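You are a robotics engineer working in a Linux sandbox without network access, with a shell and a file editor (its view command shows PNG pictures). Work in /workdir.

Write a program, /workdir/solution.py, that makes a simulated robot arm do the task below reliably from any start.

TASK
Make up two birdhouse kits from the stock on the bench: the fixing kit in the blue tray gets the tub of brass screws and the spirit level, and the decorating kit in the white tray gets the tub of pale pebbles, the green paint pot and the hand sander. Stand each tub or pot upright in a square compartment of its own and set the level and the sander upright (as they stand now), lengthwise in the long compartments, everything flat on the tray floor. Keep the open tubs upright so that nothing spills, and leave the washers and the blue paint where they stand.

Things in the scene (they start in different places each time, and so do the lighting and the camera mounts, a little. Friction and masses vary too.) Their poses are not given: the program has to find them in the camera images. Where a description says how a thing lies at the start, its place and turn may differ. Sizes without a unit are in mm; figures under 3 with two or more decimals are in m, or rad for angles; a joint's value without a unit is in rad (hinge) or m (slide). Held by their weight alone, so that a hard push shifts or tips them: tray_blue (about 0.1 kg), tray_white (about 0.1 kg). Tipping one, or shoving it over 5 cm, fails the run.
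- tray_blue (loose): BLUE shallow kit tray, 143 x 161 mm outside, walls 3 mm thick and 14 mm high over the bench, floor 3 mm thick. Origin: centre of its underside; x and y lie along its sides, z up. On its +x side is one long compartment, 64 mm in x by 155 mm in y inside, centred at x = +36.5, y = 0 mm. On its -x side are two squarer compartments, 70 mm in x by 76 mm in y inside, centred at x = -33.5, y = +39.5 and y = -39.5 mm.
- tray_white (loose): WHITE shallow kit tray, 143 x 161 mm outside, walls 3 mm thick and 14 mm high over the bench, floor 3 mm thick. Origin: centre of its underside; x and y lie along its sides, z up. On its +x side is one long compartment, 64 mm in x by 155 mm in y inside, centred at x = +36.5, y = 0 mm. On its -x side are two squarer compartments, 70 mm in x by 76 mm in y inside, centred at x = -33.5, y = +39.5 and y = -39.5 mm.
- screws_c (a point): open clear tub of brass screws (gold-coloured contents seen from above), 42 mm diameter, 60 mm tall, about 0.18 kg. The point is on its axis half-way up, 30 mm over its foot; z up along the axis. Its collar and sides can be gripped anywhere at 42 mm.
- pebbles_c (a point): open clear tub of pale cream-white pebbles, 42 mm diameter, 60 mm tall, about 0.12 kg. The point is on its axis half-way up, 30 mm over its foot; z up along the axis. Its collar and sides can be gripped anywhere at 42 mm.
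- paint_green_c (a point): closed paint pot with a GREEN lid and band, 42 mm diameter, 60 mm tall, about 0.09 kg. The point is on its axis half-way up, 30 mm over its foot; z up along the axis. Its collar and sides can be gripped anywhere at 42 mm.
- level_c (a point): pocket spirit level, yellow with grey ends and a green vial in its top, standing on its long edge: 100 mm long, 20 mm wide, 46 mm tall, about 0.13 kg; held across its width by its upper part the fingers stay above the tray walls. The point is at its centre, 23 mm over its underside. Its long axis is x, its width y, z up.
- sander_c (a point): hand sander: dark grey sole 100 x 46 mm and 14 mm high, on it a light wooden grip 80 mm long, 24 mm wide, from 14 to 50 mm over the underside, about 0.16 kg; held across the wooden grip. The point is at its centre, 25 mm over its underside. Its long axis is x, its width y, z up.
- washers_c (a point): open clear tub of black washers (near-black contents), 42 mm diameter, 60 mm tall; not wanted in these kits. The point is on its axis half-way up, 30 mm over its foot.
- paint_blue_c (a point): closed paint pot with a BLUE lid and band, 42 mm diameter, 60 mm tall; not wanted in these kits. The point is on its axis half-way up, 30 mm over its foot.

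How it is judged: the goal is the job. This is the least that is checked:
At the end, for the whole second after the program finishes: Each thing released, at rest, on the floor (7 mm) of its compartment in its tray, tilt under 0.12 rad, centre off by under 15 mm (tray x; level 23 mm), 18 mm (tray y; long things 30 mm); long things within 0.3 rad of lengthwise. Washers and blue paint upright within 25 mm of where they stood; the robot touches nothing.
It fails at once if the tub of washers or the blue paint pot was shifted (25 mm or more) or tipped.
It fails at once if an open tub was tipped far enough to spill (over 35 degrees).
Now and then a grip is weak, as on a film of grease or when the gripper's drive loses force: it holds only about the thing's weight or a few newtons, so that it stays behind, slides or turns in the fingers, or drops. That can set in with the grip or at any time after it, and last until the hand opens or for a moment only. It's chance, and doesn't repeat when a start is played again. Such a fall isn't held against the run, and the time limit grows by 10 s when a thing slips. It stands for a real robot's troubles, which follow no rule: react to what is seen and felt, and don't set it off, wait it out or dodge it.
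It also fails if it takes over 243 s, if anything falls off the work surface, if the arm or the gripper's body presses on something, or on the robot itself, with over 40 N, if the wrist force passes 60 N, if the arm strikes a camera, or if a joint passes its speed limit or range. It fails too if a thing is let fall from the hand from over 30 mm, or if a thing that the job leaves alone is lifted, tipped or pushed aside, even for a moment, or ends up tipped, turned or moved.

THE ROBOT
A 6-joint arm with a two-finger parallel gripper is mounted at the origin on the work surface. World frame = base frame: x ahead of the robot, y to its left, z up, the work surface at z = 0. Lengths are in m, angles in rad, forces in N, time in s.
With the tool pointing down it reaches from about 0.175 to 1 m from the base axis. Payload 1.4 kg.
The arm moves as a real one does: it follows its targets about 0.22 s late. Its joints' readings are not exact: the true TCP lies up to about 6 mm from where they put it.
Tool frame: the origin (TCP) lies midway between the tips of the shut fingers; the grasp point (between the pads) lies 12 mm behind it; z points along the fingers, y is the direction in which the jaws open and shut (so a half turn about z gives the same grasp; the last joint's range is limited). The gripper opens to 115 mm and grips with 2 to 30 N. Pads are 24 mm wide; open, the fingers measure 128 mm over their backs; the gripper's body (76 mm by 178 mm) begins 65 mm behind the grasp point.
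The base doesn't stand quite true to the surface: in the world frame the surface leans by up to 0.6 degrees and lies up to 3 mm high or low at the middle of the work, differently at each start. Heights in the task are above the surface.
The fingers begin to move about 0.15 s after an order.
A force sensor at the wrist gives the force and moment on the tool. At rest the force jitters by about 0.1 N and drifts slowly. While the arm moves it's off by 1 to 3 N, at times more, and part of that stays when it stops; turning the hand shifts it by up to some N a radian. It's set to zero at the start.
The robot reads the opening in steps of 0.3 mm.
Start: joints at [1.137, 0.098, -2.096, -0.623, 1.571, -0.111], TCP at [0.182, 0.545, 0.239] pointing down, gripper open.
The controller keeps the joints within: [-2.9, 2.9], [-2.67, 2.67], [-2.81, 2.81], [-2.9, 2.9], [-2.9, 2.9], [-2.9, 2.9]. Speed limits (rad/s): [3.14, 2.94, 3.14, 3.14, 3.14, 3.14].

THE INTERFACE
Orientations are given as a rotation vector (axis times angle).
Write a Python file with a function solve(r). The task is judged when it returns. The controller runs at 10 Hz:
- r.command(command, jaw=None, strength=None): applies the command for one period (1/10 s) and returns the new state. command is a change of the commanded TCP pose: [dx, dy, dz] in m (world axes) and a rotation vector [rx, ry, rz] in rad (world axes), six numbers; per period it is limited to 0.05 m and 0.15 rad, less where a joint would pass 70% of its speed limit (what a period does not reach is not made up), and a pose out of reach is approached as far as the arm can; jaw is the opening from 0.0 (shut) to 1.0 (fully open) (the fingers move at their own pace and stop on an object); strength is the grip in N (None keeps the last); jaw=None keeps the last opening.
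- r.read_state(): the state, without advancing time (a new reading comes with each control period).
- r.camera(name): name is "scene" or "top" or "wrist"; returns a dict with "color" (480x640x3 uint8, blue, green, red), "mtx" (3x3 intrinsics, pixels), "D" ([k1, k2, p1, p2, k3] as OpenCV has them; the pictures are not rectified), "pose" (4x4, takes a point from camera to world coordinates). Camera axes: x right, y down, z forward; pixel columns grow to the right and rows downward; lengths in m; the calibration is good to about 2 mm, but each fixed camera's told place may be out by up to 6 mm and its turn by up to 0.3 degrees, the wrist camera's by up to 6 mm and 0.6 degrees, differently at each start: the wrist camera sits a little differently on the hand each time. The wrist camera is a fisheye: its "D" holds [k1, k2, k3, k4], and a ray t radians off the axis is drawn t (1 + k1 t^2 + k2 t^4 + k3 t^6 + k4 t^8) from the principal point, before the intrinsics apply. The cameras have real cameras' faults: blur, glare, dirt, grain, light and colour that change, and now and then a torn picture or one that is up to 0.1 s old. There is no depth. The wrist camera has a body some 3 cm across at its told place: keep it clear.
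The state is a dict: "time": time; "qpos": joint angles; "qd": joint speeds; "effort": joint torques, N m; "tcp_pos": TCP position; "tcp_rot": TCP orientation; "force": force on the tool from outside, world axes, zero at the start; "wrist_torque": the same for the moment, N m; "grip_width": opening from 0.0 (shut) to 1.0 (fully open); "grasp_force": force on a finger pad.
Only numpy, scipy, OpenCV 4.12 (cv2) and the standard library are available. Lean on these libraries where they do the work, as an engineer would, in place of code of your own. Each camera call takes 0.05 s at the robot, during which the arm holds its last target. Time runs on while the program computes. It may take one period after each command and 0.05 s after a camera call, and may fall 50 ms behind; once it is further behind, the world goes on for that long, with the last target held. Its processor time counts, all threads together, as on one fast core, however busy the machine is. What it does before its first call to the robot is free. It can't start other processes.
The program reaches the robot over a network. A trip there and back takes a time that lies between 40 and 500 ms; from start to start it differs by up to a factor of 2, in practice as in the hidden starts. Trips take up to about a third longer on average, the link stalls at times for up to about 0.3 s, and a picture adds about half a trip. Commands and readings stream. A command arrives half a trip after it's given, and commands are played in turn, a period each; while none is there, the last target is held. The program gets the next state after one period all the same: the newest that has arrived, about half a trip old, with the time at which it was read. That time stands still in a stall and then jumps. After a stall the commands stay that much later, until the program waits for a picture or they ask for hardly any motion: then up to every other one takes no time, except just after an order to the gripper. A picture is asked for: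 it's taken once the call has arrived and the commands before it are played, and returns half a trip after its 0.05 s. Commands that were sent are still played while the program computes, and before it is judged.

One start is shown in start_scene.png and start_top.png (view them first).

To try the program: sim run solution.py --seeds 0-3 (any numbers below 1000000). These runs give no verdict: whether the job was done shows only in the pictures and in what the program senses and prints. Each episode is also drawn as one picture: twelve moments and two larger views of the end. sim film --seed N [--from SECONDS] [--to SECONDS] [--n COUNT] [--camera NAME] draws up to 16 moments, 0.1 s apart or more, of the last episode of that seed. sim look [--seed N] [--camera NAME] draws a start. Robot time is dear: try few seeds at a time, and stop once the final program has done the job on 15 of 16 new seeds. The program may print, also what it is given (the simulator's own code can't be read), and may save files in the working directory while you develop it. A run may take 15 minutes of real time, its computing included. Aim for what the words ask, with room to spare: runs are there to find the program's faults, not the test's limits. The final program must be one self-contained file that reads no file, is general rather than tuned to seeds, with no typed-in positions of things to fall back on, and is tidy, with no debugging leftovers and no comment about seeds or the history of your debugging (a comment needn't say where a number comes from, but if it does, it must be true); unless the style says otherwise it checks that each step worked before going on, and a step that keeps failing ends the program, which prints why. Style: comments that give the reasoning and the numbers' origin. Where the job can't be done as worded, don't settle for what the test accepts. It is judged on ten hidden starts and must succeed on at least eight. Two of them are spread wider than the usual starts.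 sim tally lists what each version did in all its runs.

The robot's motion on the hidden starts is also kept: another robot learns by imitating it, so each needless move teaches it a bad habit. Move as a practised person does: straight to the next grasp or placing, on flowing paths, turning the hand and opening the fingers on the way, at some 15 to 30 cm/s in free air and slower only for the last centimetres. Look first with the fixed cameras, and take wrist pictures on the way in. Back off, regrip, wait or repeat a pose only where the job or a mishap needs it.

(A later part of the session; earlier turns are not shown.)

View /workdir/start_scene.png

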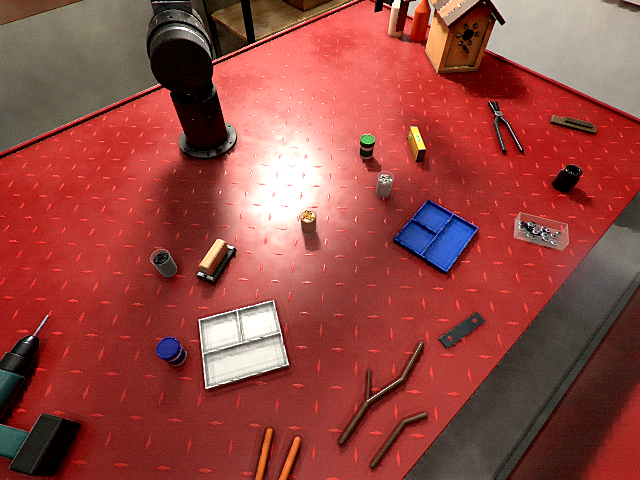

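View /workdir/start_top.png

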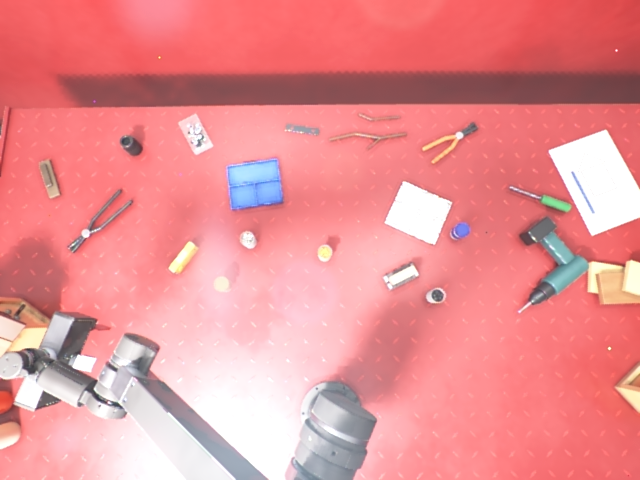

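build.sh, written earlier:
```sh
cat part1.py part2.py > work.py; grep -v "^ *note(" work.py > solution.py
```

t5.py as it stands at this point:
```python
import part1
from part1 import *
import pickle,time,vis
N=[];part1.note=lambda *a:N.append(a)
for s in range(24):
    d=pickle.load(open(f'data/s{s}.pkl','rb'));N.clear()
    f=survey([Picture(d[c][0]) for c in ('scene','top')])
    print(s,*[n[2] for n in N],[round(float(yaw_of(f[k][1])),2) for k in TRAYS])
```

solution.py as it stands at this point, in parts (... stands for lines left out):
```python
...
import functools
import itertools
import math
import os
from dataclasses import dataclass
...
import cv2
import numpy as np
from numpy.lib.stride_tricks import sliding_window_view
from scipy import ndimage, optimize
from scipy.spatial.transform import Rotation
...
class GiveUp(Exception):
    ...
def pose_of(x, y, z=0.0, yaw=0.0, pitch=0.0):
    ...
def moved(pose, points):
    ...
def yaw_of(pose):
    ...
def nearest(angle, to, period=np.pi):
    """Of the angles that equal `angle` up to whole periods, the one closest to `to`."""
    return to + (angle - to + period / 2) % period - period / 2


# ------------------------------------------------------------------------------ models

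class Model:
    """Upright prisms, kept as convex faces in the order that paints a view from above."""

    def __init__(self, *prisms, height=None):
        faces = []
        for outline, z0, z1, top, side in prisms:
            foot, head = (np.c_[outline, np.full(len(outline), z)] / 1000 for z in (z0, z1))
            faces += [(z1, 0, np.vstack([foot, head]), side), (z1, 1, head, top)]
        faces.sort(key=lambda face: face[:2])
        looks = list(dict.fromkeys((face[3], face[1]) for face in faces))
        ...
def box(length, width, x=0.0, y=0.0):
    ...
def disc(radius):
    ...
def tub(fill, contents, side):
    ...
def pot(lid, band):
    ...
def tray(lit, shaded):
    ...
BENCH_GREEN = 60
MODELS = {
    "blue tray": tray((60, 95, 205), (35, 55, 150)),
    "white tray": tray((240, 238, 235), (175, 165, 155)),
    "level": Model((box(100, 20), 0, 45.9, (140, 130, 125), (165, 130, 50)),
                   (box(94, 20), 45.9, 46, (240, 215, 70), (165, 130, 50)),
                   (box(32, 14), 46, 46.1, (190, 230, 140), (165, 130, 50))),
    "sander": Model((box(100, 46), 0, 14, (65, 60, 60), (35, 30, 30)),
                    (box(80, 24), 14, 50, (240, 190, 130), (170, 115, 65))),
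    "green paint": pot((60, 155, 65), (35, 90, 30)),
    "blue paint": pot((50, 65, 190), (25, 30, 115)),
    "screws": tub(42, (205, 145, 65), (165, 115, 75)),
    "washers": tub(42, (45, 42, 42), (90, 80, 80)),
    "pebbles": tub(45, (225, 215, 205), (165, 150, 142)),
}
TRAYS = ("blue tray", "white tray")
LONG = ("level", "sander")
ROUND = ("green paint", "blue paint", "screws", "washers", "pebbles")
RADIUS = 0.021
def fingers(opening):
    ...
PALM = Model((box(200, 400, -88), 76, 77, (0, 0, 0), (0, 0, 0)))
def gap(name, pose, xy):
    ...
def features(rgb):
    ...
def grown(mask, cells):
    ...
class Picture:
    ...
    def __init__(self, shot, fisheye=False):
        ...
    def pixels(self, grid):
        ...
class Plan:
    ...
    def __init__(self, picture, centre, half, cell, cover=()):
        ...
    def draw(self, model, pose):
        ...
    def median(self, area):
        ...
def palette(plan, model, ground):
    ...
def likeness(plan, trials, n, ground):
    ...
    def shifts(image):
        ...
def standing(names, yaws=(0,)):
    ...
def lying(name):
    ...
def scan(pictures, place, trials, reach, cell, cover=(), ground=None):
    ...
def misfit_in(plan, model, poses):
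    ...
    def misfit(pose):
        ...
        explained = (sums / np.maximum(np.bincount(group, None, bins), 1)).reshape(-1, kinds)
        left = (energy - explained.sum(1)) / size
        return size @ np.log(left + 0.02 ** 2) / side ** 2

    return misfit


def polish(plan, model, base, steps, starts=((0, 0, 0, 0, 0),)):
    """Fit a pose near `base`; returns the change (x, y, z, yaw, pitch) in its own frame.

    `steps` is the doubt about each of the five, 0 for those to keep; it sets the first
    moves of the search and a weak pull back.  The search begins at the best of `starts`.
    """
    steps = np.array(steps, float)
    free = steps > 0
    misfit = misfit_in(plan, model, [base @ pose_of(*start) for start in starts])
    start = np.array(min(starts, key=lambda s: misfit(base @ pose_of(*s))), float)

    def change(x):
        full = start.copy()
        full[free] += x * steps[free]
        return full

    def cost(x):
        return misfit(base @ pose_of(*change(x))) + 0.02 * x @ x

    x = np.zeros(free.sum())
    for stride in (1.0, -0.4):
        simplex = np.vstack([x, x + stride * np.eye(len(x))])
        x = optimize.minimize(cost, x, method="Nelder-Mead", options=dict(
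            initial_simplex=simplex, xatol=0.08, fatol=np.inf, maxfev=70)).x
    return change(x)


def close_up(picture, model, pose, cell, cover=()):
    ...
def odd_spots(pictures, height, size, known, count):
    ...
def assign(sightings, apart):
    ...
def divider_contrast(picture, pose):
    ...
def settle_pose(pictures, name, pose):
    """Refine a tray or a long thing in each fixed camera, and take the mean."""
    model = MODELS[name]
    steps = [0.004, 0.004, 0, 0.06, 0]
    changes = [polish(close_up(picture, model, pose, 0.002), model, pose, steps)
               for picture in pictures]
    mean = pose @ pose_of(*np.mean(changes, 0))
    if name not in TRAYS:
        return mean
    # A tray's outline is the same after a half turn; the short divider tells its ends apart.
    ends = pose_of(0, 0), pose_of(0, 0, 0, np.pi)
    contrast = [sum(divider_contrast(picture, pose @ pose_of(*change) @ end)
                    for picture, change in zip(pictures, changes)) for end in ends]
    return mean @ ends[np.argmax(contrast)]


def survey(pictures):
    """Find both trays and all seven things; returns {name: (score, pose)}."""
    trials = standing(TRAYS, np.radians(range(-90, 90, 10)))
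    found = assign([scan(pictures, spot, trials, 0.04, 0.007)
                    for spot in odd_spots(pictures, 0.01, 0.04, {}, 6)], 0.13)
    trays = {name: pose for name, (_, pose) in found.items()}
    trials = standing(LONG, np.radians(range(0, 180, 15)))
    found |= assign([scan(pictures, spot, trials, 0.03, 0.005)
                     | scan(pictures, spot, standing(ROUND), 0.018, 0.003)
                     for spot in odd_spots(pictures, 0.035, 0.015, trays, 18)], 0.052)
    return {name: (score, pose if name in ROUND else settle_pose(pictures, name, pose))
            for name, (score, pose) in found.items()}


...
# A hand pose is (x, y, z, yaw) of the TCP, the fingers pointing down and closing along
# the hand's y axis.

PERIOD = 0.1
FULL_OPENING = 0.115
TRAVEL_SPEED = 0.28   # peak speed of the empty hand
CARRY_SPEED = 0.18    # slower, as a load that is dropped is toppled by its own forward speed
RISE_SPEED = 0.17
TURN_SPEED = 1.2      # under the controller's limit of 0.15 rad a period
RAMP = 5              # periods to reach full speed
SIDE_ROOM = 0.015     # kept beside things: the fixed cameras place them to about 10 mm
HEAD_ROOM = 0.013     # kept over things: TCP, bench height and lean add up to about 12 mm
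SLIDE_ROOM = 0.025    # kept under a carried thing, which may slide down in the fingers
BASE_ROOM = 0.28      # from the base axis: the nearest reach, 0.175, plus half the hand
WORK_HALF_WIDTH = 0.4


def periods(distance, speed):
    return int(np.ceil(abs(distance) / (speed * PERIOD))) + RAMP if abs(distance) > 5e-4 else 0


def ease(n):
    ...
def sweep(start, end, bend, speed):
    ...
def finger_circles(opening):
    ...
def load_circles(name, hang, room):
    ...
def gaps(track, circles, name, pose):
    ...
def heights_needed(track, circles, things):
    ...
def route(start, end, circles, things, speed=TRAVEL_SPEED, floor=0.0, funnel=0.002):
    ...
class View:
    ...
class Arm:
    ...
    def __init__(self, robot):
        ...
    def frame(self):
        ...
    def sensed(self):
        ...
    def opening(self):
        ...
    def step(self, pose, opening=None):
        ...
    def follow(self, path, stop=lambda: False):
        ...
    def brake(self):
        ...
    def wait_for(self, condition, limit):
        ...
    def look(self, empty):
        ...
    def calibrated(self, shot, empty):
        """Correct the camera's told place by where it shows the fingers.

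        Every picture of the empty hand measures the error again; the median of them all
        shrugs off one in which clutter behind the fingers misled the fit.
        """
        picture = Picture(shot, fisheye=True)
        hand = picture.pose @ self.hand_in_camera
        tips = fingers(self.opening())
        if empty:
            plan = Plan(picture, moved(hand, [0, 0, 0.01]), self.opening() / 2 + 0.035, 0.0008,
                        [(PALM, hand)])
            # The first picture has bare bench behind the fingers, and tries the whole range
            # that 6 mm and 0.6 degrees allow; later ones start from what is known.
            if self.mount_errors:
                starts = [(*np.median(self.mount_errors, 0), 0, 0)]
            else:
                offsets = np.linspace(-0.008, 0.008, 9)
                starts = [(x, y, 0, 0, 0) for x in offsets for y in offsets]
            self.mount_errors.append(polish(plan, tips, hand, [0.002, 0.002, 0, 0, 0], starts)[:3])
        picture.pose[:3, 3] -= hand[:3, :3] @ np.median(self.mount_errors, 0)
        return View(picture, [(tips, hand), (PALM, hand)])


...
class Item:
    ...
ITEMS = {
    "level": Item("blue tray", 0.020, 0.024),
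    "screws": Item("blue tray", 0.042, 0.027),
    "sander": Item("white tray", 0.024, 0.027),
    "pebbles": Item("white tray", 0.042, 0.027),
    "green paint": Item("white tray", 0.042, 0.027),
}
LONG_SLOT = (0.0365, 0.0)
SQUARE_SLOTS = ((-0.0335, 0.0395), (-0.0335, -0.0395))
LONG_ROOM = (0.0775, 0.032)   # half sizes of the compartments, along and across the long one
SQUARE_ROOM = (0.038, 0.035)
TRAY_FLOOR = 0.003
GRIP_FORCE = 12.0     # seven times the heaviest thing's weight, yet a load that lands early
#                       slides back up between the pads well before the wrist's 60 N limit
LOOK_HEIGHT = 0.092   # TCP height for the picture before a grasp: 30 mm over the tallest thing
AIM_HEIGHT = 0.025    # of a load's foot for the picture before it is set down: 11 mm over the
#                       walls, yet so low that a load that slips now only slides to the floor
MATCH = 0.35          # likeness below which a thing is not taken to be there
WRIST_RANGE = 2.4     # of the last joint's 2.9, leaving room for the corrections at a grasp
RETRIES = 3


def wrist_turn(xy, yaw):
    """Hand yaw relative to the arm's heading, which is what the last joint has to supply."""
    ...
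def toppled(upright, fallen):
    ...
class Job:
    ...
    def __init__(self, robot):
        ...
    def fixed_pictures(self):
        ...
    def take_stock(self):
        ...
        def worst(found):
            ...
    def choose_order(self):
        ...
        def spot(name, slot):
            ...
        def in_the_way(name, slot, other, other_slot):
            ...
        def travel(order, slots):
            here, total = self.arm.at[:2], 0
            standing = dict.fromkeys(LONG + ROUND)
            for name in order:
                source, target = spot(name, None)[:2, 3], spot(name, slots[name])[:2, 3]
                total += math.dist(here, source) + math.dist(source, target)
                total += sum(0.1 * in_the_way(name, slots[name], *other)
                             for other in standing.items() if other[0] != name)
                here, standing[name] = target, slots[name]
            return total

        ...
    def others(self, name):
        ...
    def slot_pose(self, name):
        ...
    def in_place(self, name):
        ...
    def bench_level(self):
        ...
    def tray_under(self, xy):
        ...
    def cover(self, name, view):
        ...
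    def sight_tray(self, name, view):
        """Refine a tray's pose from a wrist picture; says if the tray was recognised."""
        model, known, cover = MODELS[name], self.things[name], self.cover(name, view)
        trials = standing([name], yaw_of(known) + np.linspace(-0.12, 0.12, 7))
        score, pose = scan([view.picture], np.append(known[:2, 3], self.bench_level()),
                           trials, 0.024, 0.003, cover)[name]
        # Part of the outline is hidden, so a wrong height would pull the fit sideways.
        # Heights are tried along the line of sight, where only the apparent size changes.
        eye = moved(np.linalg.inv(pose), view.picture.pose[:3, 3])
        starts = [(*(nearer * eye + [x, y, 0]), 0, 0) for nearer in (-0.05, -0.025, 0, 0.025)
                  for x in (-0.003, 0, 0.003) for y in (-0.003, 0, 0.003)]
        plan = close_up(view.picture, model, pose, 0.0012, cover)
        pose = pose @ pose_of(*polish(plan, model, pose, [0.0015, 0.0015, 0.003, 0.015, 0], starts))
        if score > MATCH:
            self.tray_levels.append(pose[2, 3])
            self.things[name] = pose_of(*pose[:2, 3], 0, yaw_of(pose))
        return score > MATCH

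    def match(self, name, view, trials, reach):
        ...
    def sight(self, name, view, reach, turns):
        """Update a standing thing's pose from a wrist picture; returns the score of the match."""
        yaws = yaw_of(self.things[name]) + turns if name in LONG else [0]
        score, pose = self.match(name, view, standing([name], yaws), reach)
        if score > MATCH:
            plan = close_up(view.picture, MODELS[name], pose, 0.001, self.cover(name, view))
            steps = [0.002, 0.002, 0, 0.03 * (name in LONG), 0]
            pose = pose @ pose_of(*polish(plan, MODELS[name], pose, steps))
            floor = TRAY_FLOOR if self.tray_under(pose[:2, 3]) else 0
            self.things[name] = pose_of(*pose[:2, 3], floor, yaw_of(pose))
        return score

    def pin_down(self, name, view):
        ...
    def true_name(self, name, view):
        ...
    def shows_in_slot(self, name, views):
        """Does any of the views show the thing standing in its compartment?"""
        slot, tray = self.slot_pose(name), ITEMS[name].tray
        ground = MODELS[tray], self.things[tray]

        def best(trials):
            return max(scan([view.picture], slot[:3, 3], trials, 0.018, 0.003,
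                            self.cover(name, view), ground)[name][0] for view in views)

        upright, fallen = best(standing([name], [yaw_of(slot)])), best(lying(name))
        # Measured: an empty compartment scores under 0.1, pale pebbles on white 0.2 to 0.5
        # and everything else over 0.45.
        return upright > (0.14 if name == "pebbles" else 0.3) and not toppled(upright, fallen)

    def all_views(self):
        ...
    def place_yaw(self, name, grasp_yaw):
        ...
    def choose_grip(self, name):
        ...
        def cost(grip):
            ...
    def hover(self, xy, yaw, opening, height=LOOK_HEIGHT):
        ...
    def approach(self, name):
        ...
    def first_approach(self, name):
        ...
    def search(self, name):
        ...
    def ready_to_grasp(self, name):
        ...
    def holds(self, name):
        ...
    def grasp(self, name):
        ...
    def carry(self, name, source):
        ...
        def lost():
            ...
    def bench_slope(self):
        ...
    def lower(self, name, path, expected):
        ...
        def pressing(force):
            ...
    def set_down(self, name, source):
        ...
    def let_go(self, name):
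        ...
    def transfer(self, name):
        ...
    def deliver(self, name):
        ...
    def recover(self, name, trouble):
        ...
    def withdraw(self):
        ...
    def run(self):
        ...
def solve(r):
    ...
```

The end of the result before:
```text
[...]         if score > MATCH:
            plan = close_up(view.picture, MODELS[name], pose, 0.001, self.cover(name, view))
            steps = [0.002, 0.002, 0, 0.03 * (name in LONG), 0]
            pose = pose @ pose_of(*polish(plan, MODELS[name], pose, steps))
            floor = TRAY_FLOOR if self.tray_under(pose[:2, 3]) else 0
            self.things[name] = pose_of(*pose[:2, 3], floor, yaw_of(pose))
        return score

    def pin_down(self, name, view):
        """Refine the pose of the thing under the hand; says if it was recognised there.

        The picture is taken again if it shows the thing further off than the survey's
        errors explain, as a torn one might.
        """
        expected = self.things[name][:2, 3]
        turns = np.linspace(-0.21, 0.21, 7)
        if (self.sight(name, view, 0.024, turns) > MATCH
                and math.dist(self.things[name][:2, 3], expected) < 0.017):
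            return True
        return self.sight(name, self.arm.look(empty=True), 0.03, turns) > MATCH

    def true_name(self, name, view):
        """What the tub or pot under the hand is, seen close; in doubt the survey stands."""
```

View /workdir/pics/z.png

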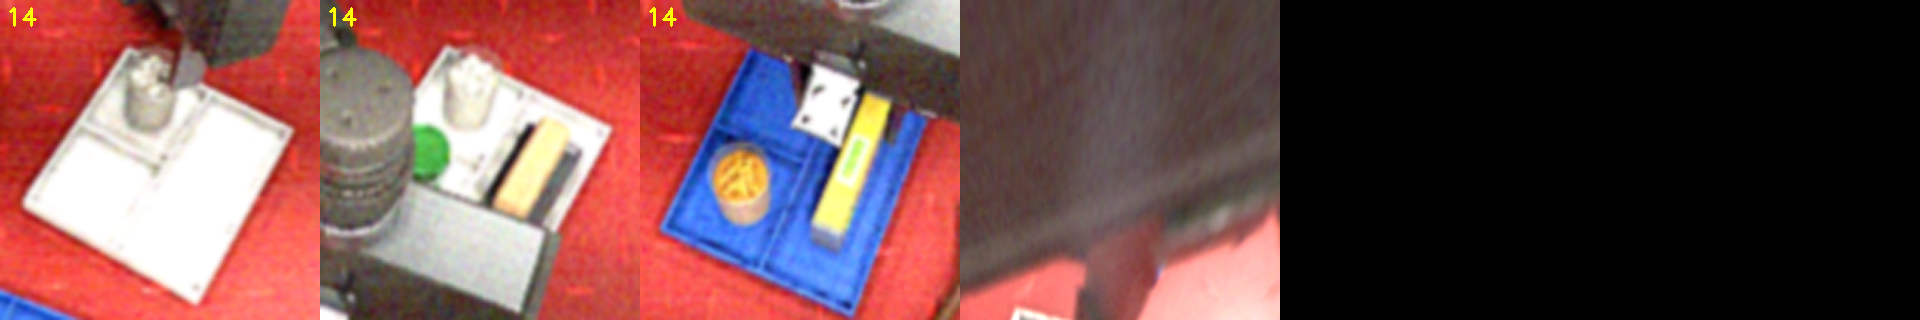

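```bash
cd /workdir; python3 - <<'E'
def edit(f,pairs):
    s=open(f).read()
    for a,b in pairs:
        assert s.count(a)==1,a; s=s.replace(a,b)
    open(f,'w').write(s)
edit('part1.py',[
("starts=((0, 0, 0, 0, 0),)","starts=((0, 0, 0, 0),)"),("(x, y, z, yaw, pitch) in its","(x, y, z, yaw) in its"),("each of the five,","each of the four,"),
("[0.004, 0.004, 0, 0.06, 0]","[0.004, 0.004, 0, 0.06]"),
('''that paints a view from above."""''','''that paints a view from above.

    Each prism is (outline, bottom, top, colour of its top, colour of its sides).
    """'''),
('''    """Find both trays and all seven things; returns {name: (score, pose)}."""''','''    """Find both trays and all seven things; returns {name: (score, pose)}.

    Two to three times as many spots are tried as there are things, since clutter and glare
    make spots too.  No two trays' centres can be within 0.13 of each other, and two things
    within 0.052 are one thing seen twice.
    """'''),
])
edit('part2.py',[
("0), 0, 0)]\n            else","0), 0)]\n            else"),("(x, y, 0, 0, 0) for x in offsets","(x, y, 0, 0) for x in offsets"),("[0.002, 0.002, 0, 0, 0]","[0.002, 0.002, 0, 0]"),
("[x, y, 0]), 0, 0) for nearer","[x, y, 0]), 0) for nearer"),("0.003, 0.015, 0]","0.003, 0.015]"),("0.03 * (name in LONG), 0]","0.03 * (name in LONG)]"),
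("standing = dict.fromkeys","whereabouts = dict.fromkeys"),("in standing.items()","in whereabouts.items()"),("here, standing[name]","here, whereabouts[name]"),
("""        # Measured: an empty compartment scores under 0.1, pale pebbles on white 0.2 to 0.5
        # and everything else over 0.45.
        return upright > (0.14 if""","""        # Measured: things in place score over 0.45 and empty compartments under 0.1, except
        # for the pale pebbles on white, with 0.15 to 0.5 against under 0.
        return upright > (0.07 if"""),
("WORK_HALF_WIDTH = 0.4","WORK_HALF_WIDTH = 0.4  # the tools lying about the bench's sides are further out than this"),
("RISE_SPEED = 0.17","RISE_SPEED = 0.17     # up and down"),
("MATCH = 0.35          # likeness below which a thing is not taken to be there","MATCH = 0.35          # least likeness of a find: half of the 0.6 to 0.85 seen from the wrist"),
("            # that 6 mm and 0.6 degrees allow;","            # that the mount's 6 mm and 0.6 degrees allow;"),
])
s=open('part2.py').read().replace("allow; later ones start from what is known.","allow; later ones start from there.").replace("half of the 0.6","about half the 0.6");open('part2.py','w').write(s)
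E
sh build.sh; awk 'length>100{print FILENAME": "FNR}' solution.py; grep -n "note(\|seed" solution.py
cat > t5.py <<'E'
from solution import *
import pickle,vis
for s in range(24):
    d=pickle.load(open(f'data/s{s}.pkl','rb'))
    P=[Picture(d[c][0]) for c in ('scene','top')];f=survey(P)
    g=vis.survey([vis.Picture(d[c][0]) for c in ('scene','top')],{})
    sp=np.array(odd_spots(P,.035,.015,{k:f[k][1] for k in TRAYS},18))[:,:2]
    print(s,'diff %.0f'%max(1e3*np.hypot(*(f[k][1][:2,3]-g[k][1])) for k in f),'min %.2f'%min(v[0] for v in f.values()),'rank',max(np.argmin(np.linalg.norm(sp-f[k][1][:2,3],axis=1)) for k in LONG+ROUND),max(abs(yaw_of(f[k][1])) for k in TRAYS)<1,end=' | ')
E
python3 t5.py; echo; sim run solution.py --seeds 100-103
```

```text
0 diff 6 min 0.44 rank 6 True | 1 diff 6 min 0.56 rank 7 True | 2 diff 4 min 0.63 rank 6 True | 3 diff 3 min 0.74 rank 6 True | 4 diff 4 min 0.48 rank 6 True | 5 diff 5 min 0.42 rank 6 True | 6 diff 3 min 0.62 rank 6 True | 7 diff 5 min 0.70 rank 6 True | 8 diff 4 min 0.69 rank 6 True | 9 diff 6 min 0.39 rank 6 True | 10 diff 5 min 0.65 rank 6 True | 11 diff 4 min 0.33 rank 6 True | 12 diff 4 min 0.63 rank 7 True | 13 diff 4 min 0.62 rank 6 True | 14 diff 4 min 0.58 rank 7 True | 15 diff 4 min 0.59 rank 7 True | 16 diff 3 min 0.60 rank 7 True | 17 diff 4 min 0.61 rank 6 True | 18 diff 4 min 0.50 rank 7 True | 19 diff 4 min 0.66 rank 6 True | 20 diff 7 min 0.48 rank 6 True | 21 diff 4 min 0.56 rank 7 True | 22 diff 4 min 0.68 rank 6 True | 23 diff 3 min 0.70 rank 6 True | 
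seed 100: ran (54.28 s, 1.29 s of it while the program computed)
  peaks (forces smoothed over 0.04 s; joint_speed as a share of its limit): {'wrist_N': 21.16, 'joint_speed': 0.34}
  printed:
    both kits are made up
seed 101: ran (63.23 s, 1.53 s of it while the program computed)
  peaks (forces smoothed over 0.04 s; joint_speed as a share of its limit): {'wrist_N': 18.44, 'joint_speed': 0.33}
  printed:
    the pebbles slipped out of the hand
    the level slipped out of the hand
    both kits are made up
seed 102: ran (55.68 s, 1.1 s of it while the program computed)
  peaks (forces smoothed over 0.04 s; joint_speed as a share of its limit): {'wrist_N': 19.01, 'joint_speed': 0.43}
  printed:
    both kits are made up
seed 103: ran (53.16 s, 1.43 s of it while the program computed)
  peaks (forces smoothed over 0.04 s; joint_speed as a share of its limit): {'wrist_N': 19.61, 'joint_speed': 0.32}
  printed:
    both kits are made up
seed 100 drawn, picture: /workdir/pics/film_41_100.png
seed 101 drawn, picture: /workdir/pics/film_41_101.png
seed 102 drawn, picture: /workdir/pics/film_41_102.png
seed 103 drawn, picture: /workdir/pics/film_41_103.png
4 run
```

View /workdir/pics/film_41_101.png

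```bash
cd /workdir; sim film --seed 100 --from 54 --to 54.2 --n 1 --camera scene; python3 -c "
import cv2,glob
for f in glob.glob('pics/part*100*'): print(f,cv2.imread(f).shape)"
```

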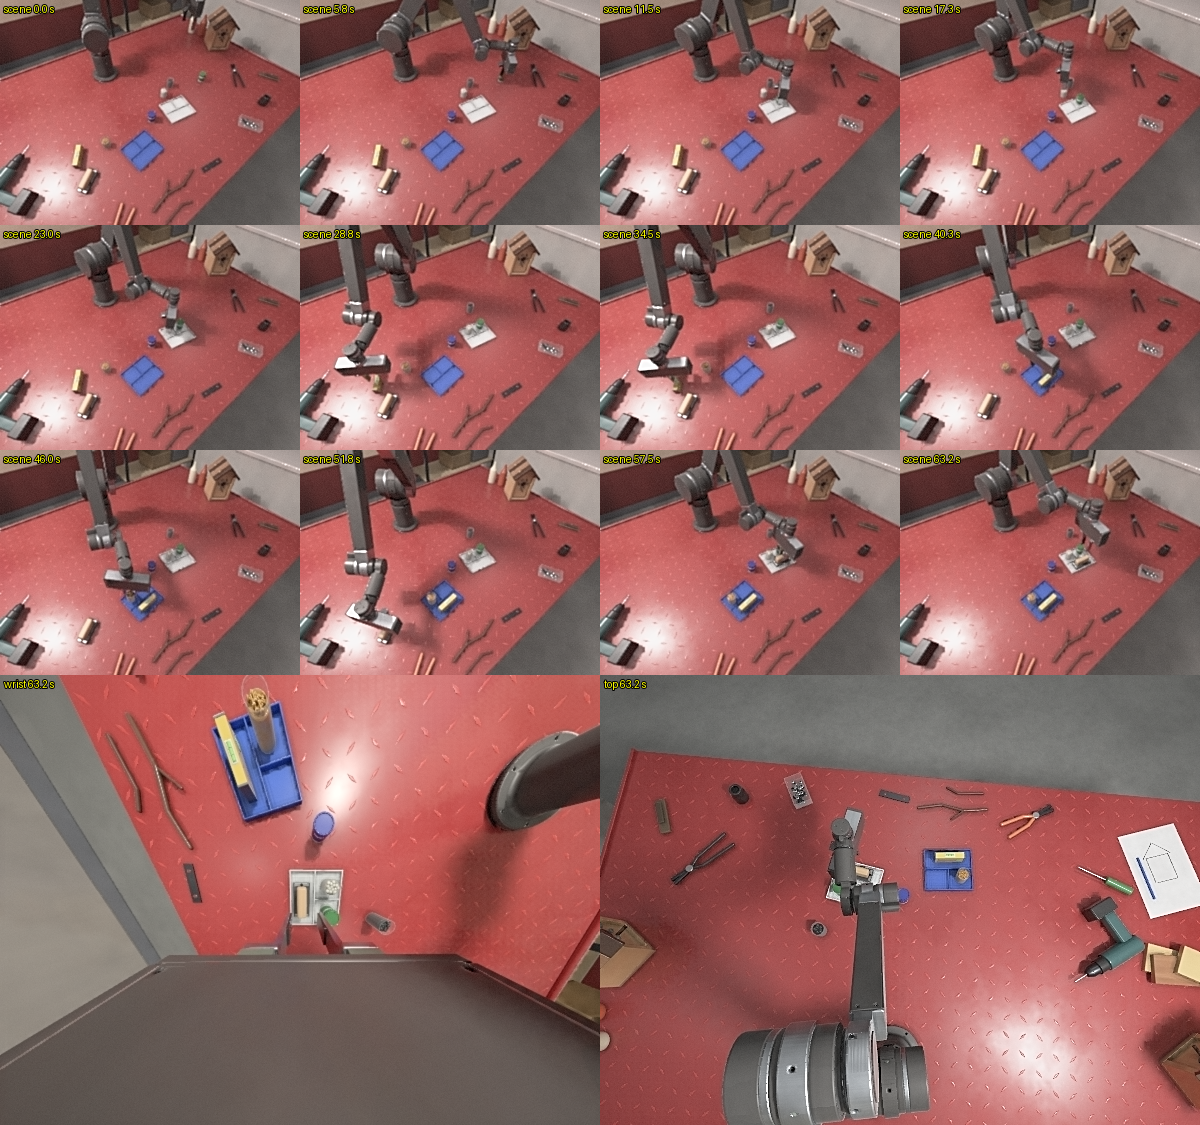

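```text
picture: /workdir/pics/part_1_100.png
pics/part_1_100.png (450, 1200, 3)
```

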